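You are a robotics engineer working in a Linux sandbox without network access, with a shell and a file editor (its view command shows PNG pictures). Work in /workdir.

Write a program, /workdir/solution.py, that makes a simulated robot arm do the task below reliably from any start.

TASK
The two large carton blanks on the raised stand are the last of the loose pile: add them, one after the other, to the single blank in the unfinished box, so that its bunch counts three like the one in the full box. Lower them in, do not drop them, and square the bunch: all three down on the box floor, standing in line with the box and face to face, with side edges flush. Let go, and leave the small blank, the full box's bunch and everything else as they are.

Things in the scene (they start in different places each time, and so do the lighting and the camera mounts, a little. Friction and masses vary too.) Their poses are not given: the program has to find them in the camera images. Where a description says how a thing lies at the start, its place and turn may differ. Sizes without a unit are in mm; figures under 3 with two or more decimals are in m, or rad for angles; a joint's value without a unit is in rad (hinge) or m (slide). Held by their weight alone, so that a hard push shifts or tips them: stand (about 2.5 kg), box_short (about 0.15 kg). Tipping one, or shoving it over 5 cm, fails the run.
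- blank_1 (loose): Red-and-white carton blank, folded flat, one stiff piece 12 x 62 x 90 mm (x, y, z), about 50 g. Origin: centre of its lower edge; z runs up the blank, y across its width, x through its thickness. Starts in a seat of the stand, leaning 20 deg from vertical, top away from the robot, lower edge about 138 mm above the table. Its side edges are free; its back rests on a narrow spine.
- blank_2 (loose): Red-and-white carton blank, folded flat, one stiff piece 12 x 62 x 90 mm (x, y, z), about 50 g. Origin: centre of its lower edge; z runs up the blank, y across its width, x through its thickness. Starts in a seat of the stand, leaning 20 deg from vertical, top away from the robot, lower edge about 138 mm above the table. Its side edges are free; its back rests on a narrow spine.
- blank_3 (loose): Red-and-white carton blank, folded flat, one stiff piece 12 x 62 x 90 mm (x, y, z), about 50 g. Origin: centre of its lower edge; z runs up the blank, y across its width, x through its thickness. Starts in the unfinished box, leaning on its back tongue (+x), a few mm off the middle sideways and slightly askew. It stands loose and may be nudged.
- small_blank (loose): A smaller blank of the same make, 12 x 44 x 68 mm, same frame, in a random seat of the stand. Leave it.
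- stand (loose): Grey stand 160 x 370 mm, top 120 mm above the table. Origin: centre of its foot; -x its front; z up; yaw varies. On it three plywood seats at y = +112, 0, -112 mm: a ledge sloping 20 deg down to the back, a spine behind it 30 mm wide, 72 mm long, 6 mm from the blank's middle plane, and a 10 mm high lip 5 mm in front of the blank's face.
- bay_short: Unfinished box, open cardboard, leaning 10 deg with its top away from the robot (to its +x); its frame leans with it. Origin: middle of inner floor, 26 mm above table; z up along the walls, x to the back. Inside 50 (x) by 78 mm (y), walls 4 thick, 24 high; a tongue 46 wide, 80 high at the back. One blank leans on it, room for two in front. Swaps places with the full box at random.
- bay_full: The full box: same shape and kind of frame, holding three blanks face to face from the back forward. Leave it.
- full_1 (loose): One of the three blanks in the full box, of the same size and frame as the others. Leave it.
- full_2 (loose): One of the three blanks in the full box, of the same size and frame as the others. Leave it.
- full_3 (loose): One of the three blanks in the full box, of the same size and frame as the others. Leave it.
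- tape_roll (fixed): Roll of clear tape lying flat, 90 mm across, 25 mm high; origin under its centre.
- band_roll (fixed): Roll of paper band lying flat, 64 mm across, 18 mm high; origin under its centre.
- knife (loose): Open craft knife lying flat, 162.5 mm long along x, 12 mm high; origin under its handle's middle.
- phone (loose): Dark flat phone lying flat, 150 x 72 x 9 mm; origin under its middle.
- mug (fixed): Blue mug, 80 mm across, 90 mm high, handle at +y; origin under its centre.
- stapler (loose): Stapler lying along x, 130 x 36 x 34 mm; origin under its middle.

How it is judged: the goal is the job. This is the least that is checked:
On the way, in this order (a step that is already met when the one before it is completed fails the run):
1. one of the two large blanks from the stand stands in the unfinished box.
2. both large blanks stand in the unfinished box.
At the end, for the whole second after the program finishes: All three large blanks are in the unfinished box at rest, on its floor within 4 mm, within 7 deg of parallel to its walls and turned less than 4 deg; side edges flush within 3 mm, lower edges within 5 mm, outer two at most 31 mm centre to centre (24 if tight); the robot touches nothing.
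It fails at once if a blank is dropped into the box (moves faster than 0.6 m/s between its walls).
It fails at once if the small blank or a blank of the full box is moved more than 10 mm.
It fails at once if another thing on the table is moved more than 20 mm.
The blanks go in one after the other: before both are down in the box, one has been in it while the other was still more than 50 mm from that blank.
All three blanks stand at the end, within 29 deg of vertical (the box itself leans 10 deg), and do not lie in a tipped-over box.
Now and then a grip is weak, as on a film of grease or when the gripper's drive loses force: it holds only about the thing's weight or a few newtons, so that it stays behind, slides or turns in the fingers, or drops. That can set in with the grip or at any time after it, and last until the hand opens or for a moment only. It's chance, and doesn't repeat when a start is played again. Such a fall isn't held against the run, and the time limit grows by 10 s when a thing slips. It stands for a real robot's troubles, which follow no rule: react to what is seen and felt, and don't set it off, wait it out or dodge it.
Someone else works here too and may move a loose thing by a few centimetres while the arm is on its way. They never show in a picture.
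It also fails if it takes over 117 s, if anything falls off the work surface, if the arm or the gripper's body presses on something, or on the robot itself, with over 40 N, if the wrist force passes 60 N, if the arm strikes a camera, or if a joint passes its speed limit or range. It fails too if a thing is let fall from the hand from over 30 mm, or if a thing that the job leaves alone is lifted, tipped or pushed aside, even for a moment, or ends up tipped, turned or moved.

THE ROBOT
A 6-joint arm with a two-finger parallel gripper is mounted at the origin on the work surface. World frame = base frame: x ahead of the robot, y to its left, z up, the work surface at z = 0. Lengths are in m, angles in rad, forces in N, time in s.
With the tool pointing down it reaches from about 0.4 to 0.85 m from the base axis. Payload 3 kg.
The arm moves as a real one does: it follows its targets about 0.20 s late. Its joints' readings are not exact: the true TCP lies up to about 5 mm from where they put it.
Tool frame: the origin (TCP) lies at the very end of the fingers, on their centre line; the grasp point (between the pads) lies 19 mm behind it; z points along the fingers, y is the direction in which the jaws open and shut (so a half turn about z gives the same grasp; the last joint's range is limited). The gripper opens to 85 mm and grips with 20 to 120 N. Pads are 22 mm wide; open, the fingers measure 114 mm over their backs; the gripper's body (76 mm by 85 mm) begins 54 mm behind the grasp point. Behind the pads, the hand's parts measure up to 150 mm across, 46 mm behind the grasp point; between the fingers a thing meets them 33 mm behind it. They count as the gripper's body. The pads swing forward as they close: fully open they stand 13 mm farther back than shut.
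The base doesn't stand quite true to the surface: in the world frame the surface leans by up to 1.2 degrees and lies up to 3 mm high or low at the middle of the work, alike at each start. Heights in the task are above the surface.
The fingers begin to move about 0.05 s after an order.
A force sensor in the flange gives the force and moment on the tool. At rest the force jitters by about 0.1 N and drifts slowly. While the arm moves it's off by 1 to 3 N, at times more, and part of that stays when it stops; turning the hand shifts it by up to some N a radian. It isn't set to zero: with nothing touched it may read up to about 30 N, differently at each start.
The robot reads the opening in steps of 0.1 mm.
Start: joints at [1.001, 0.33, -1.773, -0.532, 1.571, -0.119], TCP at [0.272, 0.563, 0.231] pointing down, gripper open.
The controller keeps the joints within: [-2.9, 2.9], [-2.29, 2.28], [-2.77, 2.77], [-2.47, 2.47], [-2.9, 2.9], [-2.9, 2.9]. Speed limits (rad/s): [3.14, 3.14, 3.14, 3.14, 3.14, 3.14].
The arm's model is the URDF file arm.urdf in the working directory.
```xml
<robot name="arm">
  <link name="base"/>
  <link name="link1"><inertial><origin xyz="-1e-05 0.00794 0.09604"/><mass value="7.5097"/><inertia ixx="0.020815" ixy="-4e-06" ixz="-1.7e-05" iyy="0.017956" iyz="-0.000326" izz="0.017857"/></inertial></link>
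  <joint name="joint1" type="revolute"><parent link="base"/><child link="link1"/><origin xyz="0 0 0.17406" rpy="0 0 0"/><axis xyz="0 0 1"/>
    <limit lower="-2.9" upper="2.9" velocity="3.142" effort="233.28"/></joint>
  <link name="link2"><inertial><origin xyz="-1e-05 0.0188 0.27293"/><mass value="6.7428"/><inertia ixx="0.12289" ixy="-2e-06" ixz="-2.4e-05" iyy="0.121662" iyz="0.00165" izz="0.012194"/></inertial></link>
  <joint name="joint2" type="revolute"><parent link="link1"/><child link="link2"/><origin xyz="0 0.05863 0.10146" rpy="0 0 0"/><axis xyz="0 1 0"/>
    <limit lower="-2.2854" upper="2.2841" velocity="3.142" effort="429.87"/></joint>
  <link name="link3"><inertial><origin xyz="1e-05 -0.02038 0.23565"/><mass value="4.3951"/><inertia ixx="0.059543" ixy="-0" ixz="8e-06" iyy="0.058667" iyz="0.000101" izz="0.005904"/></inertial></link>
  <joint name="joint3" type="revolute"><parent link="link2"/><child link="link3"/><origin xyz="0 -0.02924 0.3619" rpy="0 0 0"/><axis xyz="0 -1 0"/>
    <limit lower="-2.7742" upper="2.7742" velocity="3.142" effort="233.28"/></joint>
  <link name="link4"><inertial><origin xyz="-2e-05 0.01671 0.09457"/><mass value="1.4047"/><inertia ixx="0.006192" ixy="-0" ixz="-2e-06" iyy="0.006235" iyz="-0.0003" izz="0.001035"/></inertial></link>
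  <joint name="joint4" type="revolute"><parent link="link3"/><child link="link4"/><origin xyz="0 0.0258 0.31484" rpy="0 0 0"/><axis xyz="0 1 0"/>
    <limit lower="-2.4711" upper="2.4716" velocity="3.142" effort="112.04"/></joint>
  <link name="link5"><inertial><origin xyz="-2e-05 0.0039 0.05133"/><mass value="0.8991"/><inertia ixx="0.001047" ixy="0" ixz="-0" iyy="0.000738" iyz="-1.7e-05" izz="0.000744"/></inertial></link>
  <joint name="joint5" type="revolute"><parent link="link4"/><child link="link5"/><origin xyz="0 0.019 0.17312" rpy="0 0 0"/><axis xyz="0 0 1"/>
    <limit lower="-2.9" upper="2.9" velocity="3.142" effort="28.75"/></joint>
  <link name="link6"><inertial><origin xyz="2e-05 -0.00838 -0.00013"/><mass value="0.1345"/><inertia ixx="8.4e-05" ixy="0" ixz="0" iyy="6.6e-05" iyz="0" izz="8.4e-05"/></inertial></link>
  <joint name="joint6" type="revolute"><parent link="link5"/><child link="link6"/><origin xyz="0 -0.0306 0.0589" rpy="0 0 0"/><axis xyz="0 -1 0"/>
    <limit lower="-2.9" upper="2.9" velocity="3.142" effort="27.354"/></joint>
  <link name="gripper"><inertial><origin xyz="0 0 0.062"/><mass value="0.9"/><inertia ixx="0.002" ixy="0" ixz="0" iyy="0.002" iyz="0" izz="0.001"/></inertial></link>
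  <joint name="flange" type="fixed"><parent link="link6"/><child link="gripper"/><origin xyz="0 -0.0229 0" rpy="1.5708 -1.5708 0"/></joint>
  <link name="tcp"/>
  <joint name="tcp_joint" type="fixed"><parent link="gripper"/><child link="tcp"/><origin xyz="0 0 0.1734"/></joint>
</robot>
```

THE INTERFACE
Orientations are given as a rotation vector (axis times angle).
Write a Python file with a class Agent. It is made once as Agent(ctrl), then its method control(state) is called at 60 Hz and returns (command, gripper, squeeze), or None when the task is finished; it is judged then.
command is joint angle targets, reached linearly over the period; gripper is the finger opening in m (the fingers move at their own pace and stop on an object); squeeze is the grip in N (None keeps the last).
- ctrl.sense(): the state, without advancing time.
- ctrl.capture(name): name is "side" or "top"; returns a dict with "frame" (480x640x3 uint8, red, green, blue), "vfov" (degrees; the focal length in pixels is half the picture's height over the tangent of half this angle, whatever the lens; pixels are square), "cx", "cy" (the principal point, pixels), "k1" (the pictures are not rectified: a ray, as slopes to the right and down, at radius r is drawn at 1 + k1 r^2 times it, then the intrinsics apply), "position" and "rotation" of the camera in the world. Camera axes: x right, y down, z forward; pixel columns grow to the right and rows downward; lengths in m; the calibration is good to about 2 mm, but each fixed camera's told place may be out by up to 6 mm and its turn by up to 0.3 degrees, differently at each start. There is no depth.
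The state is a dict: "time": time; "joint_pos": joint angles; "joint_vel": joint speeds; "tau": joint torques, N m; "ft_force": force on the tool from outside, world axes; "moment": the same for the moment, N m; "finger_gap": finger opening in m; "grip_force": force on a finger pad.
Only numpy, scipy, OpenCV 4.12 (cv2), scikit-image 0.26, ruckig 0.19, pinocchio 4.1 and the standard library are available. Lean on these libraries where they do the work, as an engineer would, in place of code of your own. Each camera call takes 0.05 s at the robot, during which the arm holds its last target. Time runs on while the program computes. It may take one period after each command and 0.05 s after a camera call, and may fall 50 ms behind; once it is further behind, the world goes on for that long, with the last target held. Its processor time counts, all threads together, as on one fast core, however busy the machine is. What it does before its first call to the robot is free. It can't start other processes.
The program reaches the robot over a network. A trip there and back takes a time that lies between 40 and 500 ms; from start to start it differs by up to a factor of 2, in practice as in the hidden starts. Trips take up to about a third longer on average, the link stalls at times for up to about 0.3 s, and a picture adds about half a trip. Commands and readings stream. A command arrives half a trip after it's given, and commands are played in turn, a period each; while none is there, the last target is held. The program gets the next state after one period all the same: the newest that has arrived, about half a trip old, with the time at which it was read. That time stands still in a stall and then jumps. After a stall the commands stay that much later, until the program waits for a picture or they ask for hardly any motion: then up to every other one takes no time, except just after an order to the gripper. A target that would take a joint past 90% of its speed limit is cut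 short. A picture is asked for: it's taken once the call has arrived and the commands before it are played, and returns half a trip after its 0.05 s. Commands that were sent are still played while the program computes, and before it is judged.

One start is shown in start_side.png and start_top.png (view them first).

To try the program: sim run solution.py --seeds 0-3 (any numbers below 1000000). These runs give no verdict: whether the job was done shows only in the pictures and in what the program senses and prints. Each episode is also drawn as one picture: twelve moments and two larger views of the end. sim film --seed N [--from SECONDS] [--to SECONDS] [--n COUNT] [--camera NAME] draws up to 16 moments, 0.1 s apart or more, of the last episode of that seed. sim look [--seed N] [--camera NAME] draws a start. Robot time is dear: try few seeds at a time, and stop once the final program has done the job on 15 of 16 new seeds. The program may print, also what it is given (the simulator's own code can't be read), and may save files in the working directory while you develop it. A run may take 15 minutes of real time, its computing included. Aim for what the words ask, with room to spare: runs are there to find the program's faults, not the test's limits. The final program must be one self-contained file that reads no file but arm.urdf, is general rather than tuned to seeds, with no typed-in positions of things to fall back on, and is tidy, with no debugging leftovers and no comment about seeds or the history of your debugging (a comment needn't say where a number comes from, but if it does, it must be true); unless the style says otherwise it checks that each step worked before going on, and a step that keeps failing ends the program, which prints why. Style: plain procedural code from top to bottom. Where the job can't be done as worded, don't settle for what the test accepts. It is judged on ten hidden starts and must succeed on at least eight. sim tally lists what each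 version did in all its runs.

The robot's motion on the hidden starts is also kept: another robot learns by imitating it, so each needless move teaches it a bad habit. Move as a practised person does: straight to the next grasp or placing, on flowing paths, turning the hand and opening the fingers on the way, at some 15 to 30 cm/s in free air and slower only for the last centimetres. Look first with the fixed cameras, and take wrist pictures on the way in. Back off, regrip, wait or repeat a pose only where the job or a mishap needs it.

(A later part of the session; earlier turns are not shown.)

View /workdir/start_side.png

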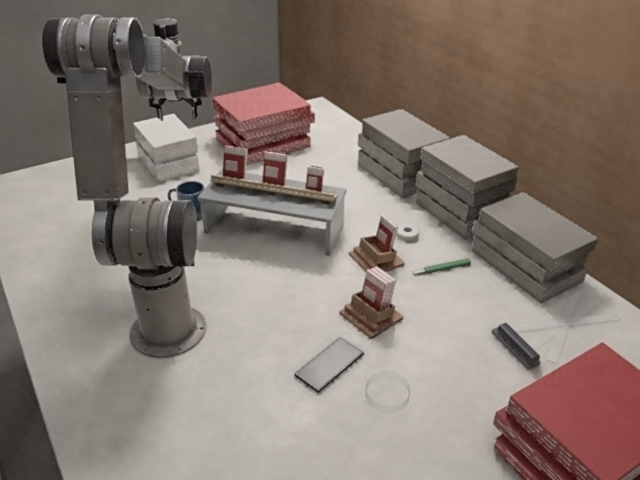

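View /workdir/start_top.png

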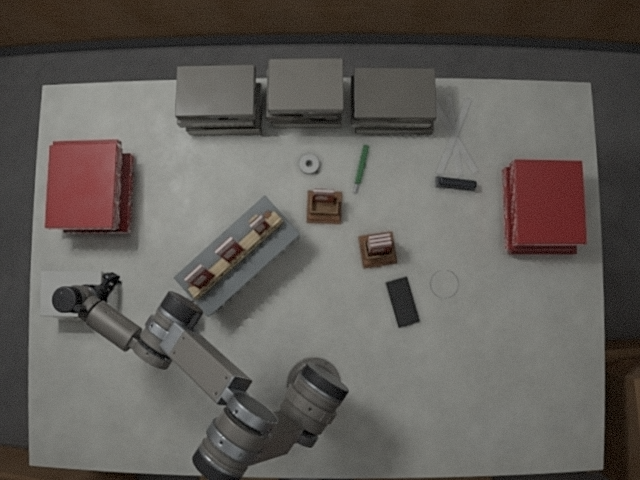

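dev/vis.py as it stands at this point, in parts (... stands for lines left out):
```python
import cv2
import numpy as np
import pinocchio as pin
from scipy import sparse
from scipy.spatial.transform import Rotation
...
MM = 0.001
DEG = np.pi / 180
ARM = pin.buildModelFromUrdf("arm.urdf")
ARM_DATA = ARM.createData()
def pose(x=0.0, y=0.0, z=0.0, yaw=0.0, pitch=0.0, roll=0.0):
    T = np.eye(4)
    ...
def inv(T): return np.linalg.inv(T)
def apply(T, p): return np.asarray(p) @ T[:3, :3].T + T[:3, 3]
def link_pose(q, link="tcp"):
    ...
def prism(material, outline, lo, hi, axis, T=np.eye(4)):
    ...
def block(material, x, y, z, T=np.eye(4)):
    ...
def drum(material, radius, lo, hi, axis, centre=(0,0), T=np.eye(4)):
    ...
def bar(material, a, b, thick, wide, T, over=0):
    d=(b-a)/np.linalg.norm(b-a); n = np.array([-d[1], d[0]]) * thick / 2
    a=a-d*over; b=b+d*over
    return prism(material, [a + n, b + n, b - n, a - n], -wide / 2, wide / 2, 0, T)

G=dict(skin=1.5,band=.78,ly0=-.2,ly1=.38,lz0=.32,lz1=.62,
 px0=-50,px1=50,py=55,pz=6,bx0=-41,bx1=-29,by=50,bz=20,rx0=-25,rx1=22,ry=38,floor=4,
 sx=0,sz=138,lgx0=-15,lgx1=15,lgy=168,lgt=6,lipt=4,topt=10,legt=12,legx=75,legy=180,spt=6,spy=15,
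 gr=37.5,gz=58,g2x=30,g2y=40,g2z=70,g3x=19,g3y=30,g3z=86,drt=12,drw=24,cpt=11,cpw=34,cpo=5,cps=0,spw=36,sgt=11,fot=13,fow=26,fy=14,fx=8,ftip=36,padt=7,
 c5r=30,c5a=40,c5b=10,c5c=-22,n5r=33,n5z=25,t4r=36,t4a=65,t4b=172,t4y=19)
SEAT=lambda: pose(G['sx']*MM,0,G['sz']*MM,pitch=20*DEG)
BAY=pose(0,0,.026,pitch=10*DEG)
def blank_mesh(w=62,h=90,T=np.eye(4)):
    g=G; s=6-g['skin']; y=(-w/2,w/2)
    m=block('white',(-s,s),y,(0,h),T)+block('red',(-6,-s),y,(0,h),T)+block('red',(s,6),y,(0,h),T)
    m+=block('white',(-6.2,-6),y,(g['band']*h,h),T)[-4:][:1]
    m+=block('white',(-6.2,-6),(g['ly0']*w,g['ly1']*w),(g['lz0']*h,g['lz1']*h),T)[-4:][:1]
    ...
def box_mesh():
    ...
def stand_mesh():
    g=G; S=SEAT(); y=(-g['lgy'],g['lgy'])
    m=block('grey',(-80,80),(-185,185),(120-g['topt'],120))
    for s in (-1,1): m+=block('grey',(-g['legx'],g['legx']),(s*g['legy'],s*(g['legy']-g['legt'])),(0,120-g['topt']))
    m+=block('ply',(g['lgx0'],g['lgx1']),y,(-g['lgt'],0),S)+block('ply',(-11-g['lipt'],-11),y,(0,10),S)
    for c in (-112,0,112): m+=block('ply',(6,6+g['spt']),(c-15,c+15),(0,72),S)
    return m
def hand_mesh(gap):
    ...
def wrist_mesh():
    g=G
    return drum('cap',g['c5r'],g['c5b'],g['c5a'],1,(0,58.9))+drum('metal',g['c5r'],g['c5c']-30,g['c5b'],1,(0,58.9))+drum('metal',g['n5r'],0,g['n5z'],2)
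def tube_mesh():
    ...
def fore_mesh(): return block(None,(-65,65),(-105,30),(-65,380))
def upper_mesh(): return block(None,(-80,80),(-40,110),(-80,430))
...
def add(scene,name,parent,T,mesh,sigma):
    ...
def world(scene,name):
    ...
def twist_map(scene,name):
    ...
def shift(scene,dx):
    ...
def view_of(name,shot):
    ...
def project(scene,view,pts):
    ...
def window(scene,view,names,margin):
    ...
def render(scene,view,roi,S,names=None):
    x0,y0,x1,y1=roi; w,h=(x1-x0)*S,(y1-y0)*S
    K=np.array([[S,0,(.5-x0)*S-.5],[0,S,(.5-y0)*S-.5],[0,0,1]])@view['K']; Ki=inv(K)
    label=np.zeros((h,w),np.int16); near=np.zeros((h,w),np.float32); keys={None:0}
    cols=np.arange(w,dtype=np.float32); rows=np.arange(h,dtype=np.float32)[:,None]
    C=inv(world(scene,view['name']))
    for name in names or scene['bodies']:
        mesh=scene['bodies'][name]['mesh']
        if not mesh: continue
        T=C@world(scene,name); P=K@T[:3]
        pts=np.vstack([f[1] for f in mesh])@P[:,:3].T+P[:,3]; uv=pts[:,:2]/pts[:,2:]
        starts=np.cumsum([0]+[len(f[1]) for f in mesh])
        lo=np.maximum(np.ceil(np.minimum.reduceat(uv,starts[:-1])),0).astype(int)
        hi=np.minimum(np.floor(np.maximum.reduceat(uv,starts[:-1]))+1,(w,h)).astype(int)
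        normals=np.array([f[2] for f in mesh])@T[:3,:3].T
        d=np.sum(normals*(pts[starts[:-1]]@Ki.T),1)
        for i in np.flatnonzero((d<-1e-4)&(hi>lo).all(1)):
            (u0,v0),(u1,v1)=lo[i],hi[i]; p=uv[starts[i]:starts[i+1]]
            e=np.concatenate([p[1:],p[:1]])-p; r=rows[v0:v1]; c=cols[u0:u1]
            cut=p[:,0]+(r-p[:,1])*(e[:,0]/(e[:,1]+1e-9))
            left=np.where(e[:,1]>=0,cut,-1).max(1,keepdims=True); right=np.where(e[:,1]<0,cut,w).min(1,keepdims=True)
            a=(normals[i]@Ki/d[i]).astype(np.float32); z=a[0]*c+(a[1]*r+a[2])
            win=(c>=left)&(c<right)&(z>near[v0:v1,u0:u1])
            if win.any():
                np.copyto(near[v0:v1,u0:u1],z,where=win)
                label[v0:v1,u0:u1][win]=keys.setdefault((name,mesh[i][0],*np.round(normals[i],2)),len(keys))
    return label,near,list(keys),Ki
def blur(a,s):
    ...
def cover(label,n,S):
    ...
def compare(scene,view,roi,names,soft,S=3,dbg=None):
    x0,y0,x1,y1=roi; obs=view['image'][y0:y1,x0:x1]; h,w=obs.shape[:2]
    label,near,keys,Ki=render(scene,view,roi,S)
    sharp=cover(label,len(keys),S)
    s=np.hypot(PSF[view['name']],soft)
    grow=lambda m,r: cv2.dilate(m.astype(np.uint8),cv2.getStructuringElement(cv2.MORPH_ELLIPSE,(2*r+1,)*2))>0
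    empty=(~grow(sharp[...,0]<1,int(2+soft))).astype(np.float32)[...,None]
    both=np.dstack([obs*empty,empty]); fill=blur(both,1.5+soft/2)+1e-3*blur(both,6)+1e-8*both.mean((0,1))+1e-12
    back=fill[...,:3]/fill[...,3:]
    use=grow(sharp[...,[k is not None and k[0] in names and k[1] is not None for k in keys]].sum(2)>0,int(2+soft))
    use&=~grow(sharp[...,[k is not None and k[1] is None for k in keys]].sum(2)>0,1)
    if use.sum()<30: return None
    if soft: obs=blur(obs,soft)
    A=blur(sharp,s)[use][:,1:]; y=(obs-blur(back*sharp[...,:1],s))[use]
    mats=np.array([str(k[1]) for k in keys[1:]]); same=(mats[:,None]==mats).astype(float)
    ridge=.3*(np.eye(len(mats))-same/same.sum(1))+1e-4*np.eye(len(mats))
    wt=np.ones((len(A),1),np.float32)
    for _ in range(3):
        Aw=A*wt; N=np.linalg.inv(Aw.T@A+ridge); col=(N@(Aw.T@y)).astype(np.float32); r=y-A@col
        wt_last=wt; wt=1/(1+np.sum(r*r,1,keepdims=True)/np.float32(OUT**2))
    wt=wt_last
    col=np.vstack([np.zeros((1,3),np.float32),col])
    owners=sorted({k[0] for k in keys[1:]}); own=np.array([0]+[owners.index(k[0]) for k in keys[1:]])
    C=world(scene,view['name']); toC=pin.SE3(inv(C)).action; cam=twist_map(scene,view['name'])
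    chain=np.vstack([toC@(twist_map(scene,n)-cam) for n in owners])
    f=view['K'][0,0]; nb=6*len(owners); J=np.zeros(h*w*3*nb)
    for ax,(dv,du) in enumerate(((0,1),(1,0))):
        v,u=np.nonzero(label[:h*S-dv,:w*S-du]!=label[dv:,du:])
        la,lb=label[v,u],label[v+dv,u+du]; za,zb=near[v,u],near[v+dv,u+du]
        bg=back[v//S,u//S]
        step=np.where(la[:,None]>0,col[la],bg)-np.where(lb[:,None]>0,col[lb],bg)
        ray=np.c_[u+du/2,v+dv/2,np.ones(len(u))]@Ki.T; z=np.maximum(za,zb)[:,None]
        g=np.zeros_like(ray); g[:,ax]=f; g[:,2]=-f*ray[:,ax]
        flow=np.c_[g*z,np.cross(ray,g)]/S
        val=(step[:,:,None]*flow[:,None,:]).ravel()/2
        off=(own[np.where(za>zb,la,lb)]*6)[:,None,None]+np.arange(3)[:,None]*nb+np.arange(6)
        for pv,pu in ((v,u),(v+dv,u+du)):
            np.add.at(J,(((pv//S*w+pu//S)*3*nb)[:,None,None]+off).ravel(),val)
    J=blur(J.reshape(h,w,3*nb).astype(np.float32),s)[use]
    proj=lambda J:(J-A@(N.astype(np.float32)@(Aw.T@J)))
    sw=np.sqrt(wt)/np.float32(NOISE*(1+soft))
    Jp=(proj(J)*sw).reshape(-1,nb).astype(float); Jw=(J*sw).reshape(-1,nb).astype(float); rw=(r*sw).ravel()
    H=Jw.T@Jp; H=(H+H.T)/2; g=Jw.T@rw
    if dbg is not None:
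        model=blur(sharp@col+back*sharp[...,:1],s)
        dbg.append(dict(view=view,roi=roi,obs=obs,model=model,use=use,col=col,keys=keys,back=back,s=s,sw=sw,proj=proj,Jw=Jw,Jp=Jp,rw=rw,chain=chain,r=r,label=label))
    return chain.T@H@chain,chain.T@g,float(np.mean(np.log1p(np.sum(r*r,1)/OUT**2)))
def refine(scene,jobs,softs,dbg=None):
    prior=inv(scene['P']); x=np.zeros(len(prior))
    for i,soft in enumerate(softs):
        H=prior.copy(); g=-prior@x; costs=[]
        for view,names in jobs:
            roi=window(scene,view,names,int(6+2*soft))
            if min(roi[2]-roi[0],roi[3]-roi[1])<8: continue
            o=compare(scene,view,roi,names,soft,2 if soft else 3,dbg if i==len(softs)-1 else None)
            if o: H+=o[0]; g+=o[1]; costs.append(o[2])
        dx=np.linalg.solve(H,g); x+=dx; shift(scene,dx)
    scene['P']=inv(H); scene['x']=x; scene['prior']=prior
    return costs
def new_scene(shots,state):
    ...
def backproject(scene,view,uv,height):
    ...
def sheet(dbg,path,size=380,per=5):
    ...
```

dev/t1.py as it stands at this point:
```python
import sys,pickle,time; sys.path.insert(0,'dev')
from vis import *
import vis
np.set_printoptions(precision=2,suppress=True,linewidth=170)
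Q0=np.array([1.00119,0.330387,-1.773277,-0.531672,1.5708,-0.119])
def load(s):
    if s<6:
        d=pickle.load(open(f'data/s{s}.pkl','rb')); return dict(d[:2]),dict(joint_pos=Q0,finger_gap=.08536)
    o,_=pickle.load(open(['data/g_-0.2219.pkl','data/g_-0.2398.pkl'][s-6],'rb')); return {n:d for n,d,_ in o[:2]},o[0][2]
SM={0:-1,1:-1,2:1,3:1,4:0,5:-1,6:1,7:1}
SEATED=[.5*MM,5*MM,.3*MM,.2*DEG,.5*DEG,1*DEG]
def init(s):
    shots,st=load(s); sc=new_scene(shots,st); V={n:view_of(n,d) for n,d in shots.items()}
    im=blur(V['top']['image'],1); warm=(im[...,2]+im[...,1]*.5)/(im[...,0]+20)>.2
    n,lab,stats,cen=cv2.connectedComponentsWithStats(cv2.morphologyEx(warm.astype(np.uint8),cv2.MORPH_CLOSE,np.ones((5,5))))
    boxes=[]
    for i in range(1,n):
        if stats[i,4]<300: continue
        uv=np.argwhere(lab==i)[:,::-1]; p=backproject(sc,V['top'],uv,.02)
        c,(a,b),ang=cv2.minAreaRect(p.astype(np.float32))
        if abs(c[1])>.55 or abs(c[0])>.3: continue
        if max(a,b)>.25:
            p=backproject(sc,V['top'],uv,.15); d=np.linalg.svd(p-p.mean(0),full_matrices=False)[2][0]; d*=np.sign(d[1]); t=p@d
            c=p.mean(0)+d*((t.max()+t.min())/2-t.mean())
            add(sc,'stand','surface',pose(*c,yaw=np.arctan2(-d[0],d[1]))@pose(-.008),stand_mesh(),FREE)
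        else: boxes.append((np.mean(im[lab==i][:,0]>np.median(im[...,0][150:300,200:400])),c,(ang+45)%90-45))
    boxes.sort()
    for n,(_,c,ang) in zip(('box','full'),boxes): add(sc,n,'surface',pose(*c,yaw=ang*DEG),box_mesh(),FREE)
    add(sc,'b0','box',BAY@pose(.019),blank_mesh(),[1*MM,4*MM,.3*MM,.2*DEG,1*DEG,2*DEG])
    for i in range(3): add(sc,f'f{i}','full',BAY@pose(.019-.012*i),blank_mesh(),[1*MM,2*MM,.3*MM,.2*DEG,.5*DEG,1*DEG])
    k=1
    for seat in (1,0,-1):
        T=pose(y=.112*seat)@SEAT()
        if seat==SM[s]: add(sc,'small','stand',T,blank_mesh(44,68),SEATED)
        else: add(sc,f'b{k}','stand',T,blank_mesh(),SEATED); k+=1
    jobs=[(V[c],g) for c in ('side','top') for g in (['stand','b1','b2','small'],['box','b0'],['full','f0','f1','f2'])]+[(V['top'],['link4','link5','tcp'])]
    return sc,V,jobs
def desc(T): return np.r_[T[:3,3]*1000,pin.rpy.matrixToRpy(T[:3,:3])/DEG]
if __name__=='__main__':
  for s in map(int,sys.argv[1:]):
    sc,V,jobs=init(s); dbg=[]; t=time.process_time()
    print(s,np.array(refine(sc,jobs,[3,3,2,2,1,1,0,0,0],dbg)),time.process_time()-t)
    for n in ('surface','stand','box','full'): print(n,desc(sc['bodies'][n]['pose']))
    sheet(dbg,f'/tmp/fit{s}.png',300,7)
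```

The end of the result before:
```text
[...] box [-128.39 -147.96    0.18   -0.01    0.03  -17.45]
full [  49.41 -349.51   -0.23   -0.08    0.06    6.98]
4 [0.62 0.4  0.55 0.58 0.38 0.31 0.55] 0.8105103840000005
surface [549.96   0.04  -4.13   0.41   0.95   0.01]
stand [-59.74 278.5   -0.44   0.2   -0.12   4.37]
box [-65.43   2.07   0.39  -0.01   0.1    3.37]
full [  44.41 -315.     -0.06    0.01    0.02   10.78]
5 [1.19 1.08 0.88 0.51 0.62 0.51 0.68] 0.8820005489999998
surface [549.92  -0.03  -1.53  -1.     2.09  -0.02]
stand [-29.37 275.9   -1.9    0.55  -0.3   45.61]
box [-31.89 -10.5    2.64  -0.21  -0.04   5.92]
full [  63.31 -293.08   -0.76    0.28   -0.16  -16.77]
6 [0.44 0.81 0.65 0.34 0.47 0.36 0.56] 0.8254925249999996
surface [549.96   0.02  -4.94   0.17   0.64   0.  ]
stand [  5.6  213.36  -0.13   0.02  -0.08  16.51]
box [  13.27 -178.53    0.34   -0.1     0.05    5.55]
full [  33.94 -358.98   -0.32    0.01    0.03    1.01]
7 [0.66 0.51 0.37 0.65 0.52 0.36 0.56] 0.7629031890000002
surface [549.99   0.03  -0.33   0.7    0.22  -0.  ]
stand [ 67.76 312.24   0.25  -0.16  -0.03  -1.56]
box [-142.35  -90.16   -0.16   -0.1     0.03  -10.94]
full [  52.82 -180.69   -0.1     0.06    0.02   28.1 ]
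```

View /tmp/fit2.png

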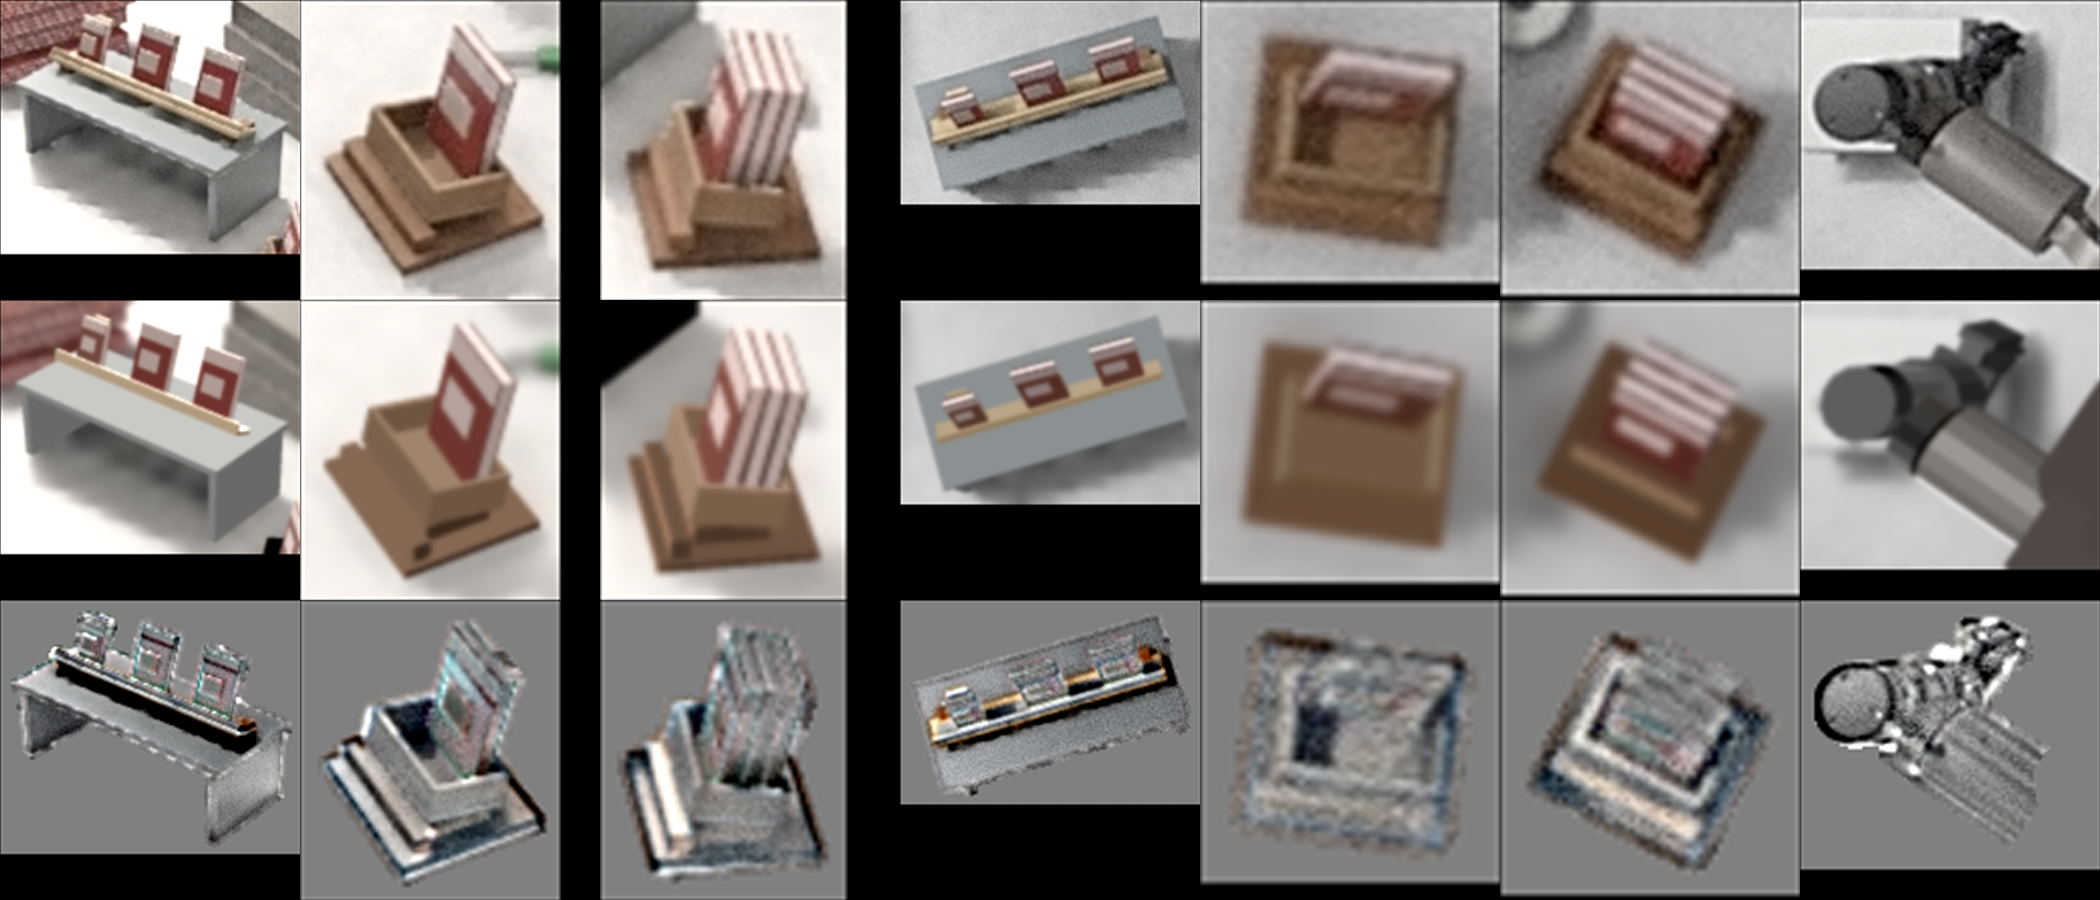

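```bash
cd /workdir; python3 - <<'E'
s=open('dev/vis.py').read()
s=s.replace("(name,mesh[i][0],*np.round(normals[i],2))","(name,mesh[i][0],i)")
s=s.replace("""        for view,names in jobs:
""","""        for view,names in jobs:
            setview(scene,view)
""")
s=s.replace("def refine(","""def setview(scene,view):
    if 'q' in view and scene.get('cur') is not view:
        scene['q']=view['q']; scene['bodies']['tcp']['mesh']=hand_mesh(view['gap']); scene['cur']=view
def refine(""")
s=s.replace("SEAT=lambda","import os,json\nif os.path.exists('dev/G.json'): G.update(json.load(open('dev/G.json')))\nSEAT=lambda")
s=s.replace("""    for c in (-112,0,112): m+=""","""    for c in (-1,0,1): m+=block('wood',(g['fx0'],g['fx1']),(c*g['fyc']-g['fyw'],c*g['fyc']+g['fyw']),(120,g['fz']))
    for c in (-112,0,112): m+=""")
s=s.replace("spt=6,spy=15,","spt=6,fx0=-20,fx1=30,fyc=150,fyw=10,fz=130,").replace("lgx0=-15,lgx1=15","lgx0=-20,lgx1=18").replace("c5r=30","c5r=31,c5m=30").replace("drum('metal',g['c5r']","drum('metal',g['c5m']")
open('dev/vis.py','w').write(s)
s=open('dev/t1.py').read()
s=s.replace("boxes.sort()","boxes.sort(key=lambda b:b[1][1]*{0:-1,1:-1,2:1,3:-1,4:-1,5:1,6:1,7:-1}[s])")
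s=s.replace("    jobs=[(V[c]","    for v in V.values(): v['q']=st['joint_pos']; v['gap']=st['finger_gap']\n    jobs=[(V[c]")
open('dev/t1.py','w').write(s)
E
cat > dev/shape.py <<'E'
import sys; sys.path.insert(0,'dev')
from t1 import *
import json,copy
from multiprocessing import Pool
KEYS=list(G); REL={'band':90,'ly0':62,'ly1':62,'lz0':90,'lz1':90}
def meshes(sc,gap):
    b=sc['bodies']; out={}
    for n in b:
        f={'stand':stand_mesh,'box':box_mesh,'full':box_mesh,'small':lambda:blank_mesh(44,68),'tcp':lambda:hand_mesh(gap),'link5':wrist_mesh,'link4':tube_mesh}.get(n, blank_mesh if len(n)==2 else None)
        if f: out[n]=f
    return out
def same(a,b): return all(np.allclose(x[1],y[1],atol=1e-7) for x,y in zip(a,b))
def one(a):
    s,g=a; G.update(g)
    sc,V,jobs=init(s); P0=sc['P'].copy()
    if s>=6:
        o,_=pickle.load(open(['data/g_-0.2219.pkl','data/g_-0.2398.pkl'][s-6],'rb'))
        for i,(n,d,st) in enumerate(o[2:]):
            v=view_of(n,d); v['q']=st['joint_pos']; v['gap']=st['finger_gap']
            if n=='side': jobs.append((v,['tcp']))
            elif i//2 in (0,1,2,3,4,9): jobs.append((v,['link4','link5','tcp']))
    dbg=[]; c=refine(sc,jobs,[3,2,2,1,1,0,0,0,0],dbg)
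    if s>=6: sheet(dbg[7:],f'/tmp/hand{s}.png',240,8)
    sheet(dbg[:7],f'/tmp/fit{s}.png',300,7)
    n=len(P0); k=len(KEYS); H=np.zeros((n+k,n+k)); gr=np.zeros(n+k); H[:n,:n]=sc['prior']
    cache={}
    for d in dbg:
        setview(sc,d['view']); owners={q[0] for q in d['keys'][1:]}; M=meshes(sc,d['view']['gap']); cols=[];idx=[]
        for j,key in enumerate(KEYS):
            ims=[]
            for sg in (1,-1):
                G[key]=g[key]+sg*.8/REL.get(key,1); old={}
                for o_ in owners&set(M):
                    ck=(o_,key,sg,round(d['view']['gap'],3))
                    if ck not in cache:
                        m=M[o_](); cache[ck]=None if same(m,sc['bodies'][o_]['mesh']) else m
                    if cache[ck]: old[o_]=sc['bodies'][o_]['mesh']; sc['bodies'][o_]['mesh']=cache[ck]
                if old:
                    lab,_,keys,_=render(sc,d['view'],d['roi'],4); sh=cover(lab,len(keys),4)
                    def colour(q):
                        if q in d['keys']: return d['col'][d['keys'].index(q)]
                        l=[c_ for c_,q2 in zip(d['col'][1:],d['keys'][1:]) if q2[1]==q[1]]
                        return np.mean(l,0) if l else np.zeros(3)
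                    ims.append(blur((sh@np.array([colour(q) for q in keys],np.float32)+d['back']*sh[...,:1]).astype(np.float32),d['s'])[d['use']])
                for o_ in old: sc['bodies'][o_]['mesh']=old[o_]
            G[key]=g[key]
            if len(ims)==2: idx.append(n+j); cols.append((ims[0]-ims[1])/1.6)
        Js=np.stack(cols,-1).reshape(len(cols[0]),-1)
        Jw=np.c_[d['Jw']@d['chain'],(Js*d['sw']).reshape(-1,len(idx))]; Jp=np.c_[d['Jp']@d['chain'],(d['proj'](Js)*d['sw']).reshape(-1,len(idx))]
        ii=np.r_[:n,idx]; H[np.ix_(ii,ii)]+=Jw.T@Jp; gr[ii]+=Jw.T@d['rw']
    gr[:n]-=sc['prior']@sc['x']
    X=np.linalg.solve(H[:n,:n],np.c_[H[:n,n:],gr[:n]])
    info={m:sc['x'][sc['bodies'][m]['slot']]*np.r_[[1000]*3,[1/DEG]*3] for m in sc['bodies']}; info['joints']=sc['bodies']['joints']['pose']*1000
    return H[n:,n:]-H[n:,:n]@X[:,:-1],gr[n:]-H[n:,:n]@X[:,-1],np.mean(c),info
if __name__=='__main__':
  with Pool(4) as p:
    for it in range(int(sys.argv[1])):
        R=p.map(one,[(s,dict(G)) for s in (6,7,0,1,2,3,4,5)],1)
        H=sum(r[0] for r in R)+np.eye(len(KEYS))*.3; dx=np.clip(1.5*np.linalg.solve(H,sum(r[1] for r in R)),-2.5,2.5)
        for k,d in zip(KEYS,dx): G[k]+=d/REL.get(k,1)
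        G['skin']=max(G['skin'],.9)
        print(np.array([r[2] for r in R]),abs(dx).mean()); json.dump(G,open('dev/G.json','w'))
  print({k:round(float(v),3 if k in REL else 1) for k,v in G.items()})
  for m in ('surface','joints','side','top','b0','b1','f0','f2'):
    print(m); print(np.array([r[3][m] for r in R]))
E
export OPENBLAS_NUM_THREADS=1; time python3 dev/shape.py 10
```

View /tmp/fit5.png

View /tmp/hand7.png

```text
[0.43 0.48 0.46 0.41 0.44 0.52 0.4  0.54] 1.1196954878438883
[0.4  0.43 0.42 0.38 0.38 0.46 0.37 0.48] 0.7884906877782695
[0.37 0.41 0.4  0.37 0.36 0.44 0.36 0.46] 0.6324384903189069
[0.35 0.39 0.39 0.36 0.35 0.42 0.35 0.45] 0.5440662852543007
[0.33 0.38 0.38 0.35 0.35 0.41 0.34 0.43] 0.4589111267328509
[0.32 0.37 0.37 0.34 0.34 0.4  0.34 0.41] 0.4577693085699956
[0.32 0.36 0.36 0.33 0.34 0.4  0.33 0.38] 0.39199907488569957
[0.31 0.36 0.35 0.32 0.33 0.39 0.33 0.37] 0.3072520879482713
[0.3  0.35 0.35 0.32 0.33 0.39 0.33 0.36] 0.24364517775963784
[0.3  0.35 0.35 0.32 0.33 0.39 0.33 0.36] 0.18453899863462106
{'skin': 2.1, 'band': 0.81, 'ly0': -0.18, 'ly1': 0.406, 'lz0': 0.313, 'lz1': 0.624, 'px0': -52.1, 'px1': 52.4, 'py': 54.8, 'pz': 9.2, 'bx0': -41.0, 'bx1': -27.8, 'by': 50.1, 'bz': 22.5, 'rx0': -24.7, 'rx1': 24.4, 'ry': 53.3, 'floor': 3.6, 'sx': 1.4, 'sz': 135.5, 'lgx0': -25.6, 'lgx1': 24.8, 'lgy': 173.5, 'lgt': 21.7, 'lipt': 9.2, 'topt': 9.6, 'legt': 12.3, 'legx': 73.4, 'legy': 180.9, 'spt': 8.2, 'fx0': -32.0, 'fx1': 37.8, 'fyc': 144.5, 'fyw': 24.6, 'fz': 127.9, 'gr': 36.1, 'gz': 51.6, 'g2x': 17.7, 'g2y': 35.0, 'g2z': 71.5, 'g3x': 16.0, 'g3y': 30.5, 'g3z': 94.5, 'drt': 9.5, 'drw': 10.2, 'cpt': 10.9, 'cpw': 23.9, 'cpo': 3.2, 'cps': -0.4, 'spw': 23.2, 'sgt': 11.7, 'fot': 12.9, 'fow': 11.5, 'fy': 12.4, 'fx': 7.3, 'ftip': 29.5, 'padt': 5.8, 'c5r': 29.9, 'c5m': 32.5, 'c5a': 62.2, 'c5b': 26.2, 'c5c': -23.9, 'n5r': 30.8, 'n5z': 26.7, 't4r': 32.9, 't4a': 61.7, 't4b': 171.8, 't4y': 19.3}
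surface
[[ 0.   -0.   -0.82  0.68 -0.2   0.  ]
 [-0.    0.    0.89  0.82  0.5  -0.  ]
 [-0.   -0.   -0.25  0.69  0.45  0.  ]
 [ 0.   -0.   -2.15  0.28  0.37  0.  ]
 [-0.    0.   -0.58  0.35  0.37 -0.  ]
 [-0.    0.   -0.27  0.39  0.76 -0.  ]
 [ 0.   -0.   -0.41  0.57 -0.12  0.  ]
 [-0.    0.   -2.49  0.62  0.23  0.  ]]
joints
[[-3.14  3.1  -0.01  2.67  4.95 -0.41]
 [-2.28  4.35 -1.09  3.18  4.2  -2.77]
 [ 1.2   4.28 -1.67  1.48  1.59 -0.02]
 [ 0.32  2.11 -1.06  1.58 -0.53  0.58]
 [ 1.27  1.5   0.03  0.56  1.69 -1.01]
 [-0.34  2.22 -1.02  0.82 -1.29 -0.24]
 [-0.66  2.83 -2.1   1.06  0.97  1.88]
 [ 1.01  2.29 -0.93  1.08 -1.04 -0.14]]
side
[[ 4.57  1.47  0.44 -0.1  -0.25  0.17]
 [ 4.32 -0.43  2.17  0.04 -0.    0.1 ]
 [-2.77 -7.03 -5.05 -0.14  0.12 -0.15]
 [ 1.74  0.29 -2.42  0.11 -0.19 -0.11]
 [-6.14 -5.21 -1.37 -0.41  0.04 -0.08]
 [ 2.52 -4.16 -4.3  -0.02 -0.24  0.13]
 [ 1.2  -2.33  3.89 -0.01  0.06 -0.11]
 [-2.12 -4.95 -0.39 -0.35  0.19  0.01]]
top
[[  1.58  -3.01  -0.64  -0.06  -0.13   0.04]
 [ -2.64  -5.53  -2.33  -0.29   0.02   0.03]
 [  9.26   6.72  -1.36  -0.01  -0.23  -0.16]
 [  4.56  -0.89  -5.26   0.11   0.23   0.2 ]
 [  8.93   5.42   1.79  -0.04  -0.33  -0.2 ]
 [  0.73   6.23   0.14   0.11  -0.15   0.17]
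 [  6.11  -0.14 -10.09  -0.04   0.03  -0.01]
 [  8.62   3.54  -6.74   0.11  -0.28  -0.2 ]]
b0
[[-0.57  3.79 -0.55 -0.3   0.34 -1.46]
 [ 0.89  4.76 -0.45 -0.15 -0.31 -1.59]
 [-0.15  5.32 -0.31  0.04 -0.05  0.41]
 [-0.36 -2.2  -0.06 -0.1  -0.24 -0.15]
 [-0.45  1.23 -0.24 -0.28 -0.4  -2.77]
 [-0.53  4.03  0.27  0.19 -0.17  1.05]
 [-1.17  3.53 -0.17 -0.07  0.51 -1.4 ]
 [-0.6   4.71 -0.15 -0.12  0.2  -0.35]]
b1
[[-0.19 -3.1   1.22 -0.07 -0.04 -0.79]
 [ 0.46  0.83  0.55 -0.28  0.31 -0.87]
 [-0.85  3.84  1.31 -0.25 -0.4   0.18]
 [-0.6   1.03  2.1  -0.06 -0.57  0.11]
 [-0.8   0.01  0.64 -0.19 -0.2  -1.77]
 [-0.4  -3.08  0.81 -0.2  -0.16 -1.06]
 [-0.33 -1.84  0.53 -0.03  0.14  0.36]
 [-0.74  2.4   1.72 -0.2  -0.54 -0.03]]
f0
[[-0.55  0.87  0.12  0.14  0.42 -0.22]
 [ 0.65  1.76  0.47  0.12  0.26 -0.19]
 [-0.83  0.73  0.27  0.05  0.37 -0.41]
 [-1.42  0.9   0.13  0.15  0.42  0.15]
 [-0.34 -0.82 -0.15  0.06 -0.03 -0.05]
 [-0.54  2.36  0.25  0.16  0.15  0.59]
 [-1.23  0.98 -0.05  0.09  0.47  0.14]
 [-0.33  0.92  0.15  0.04  0.06 -0.43]]
f2
[[-0.57 -1.08  0.05 -0.02  0.25 -0.02]
 [ 1.17 -0.04  0.12 -0.24 -0.08 -0.9 ]
 [-0.07 -0.06  0.19 -0.09 -0.23 -0.09]
 [-0.33 -1.35  0.19 -0.12 -0.44 -0.39]
 [-0.32 -0.37 -0.12  0.13  0.11 -0.08]
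 [ 0.65  0.06 -0.03 -0.33 -0.74 -0.72]
 [-0.67 -1.09  0.05 -0.05  0.03 -0.49]
 [-0.25  0.11  0.35 -0.03 -0.14 -0.13]]

real	5m52.449s
user	18m27.644s
sys	0m8.882s
```

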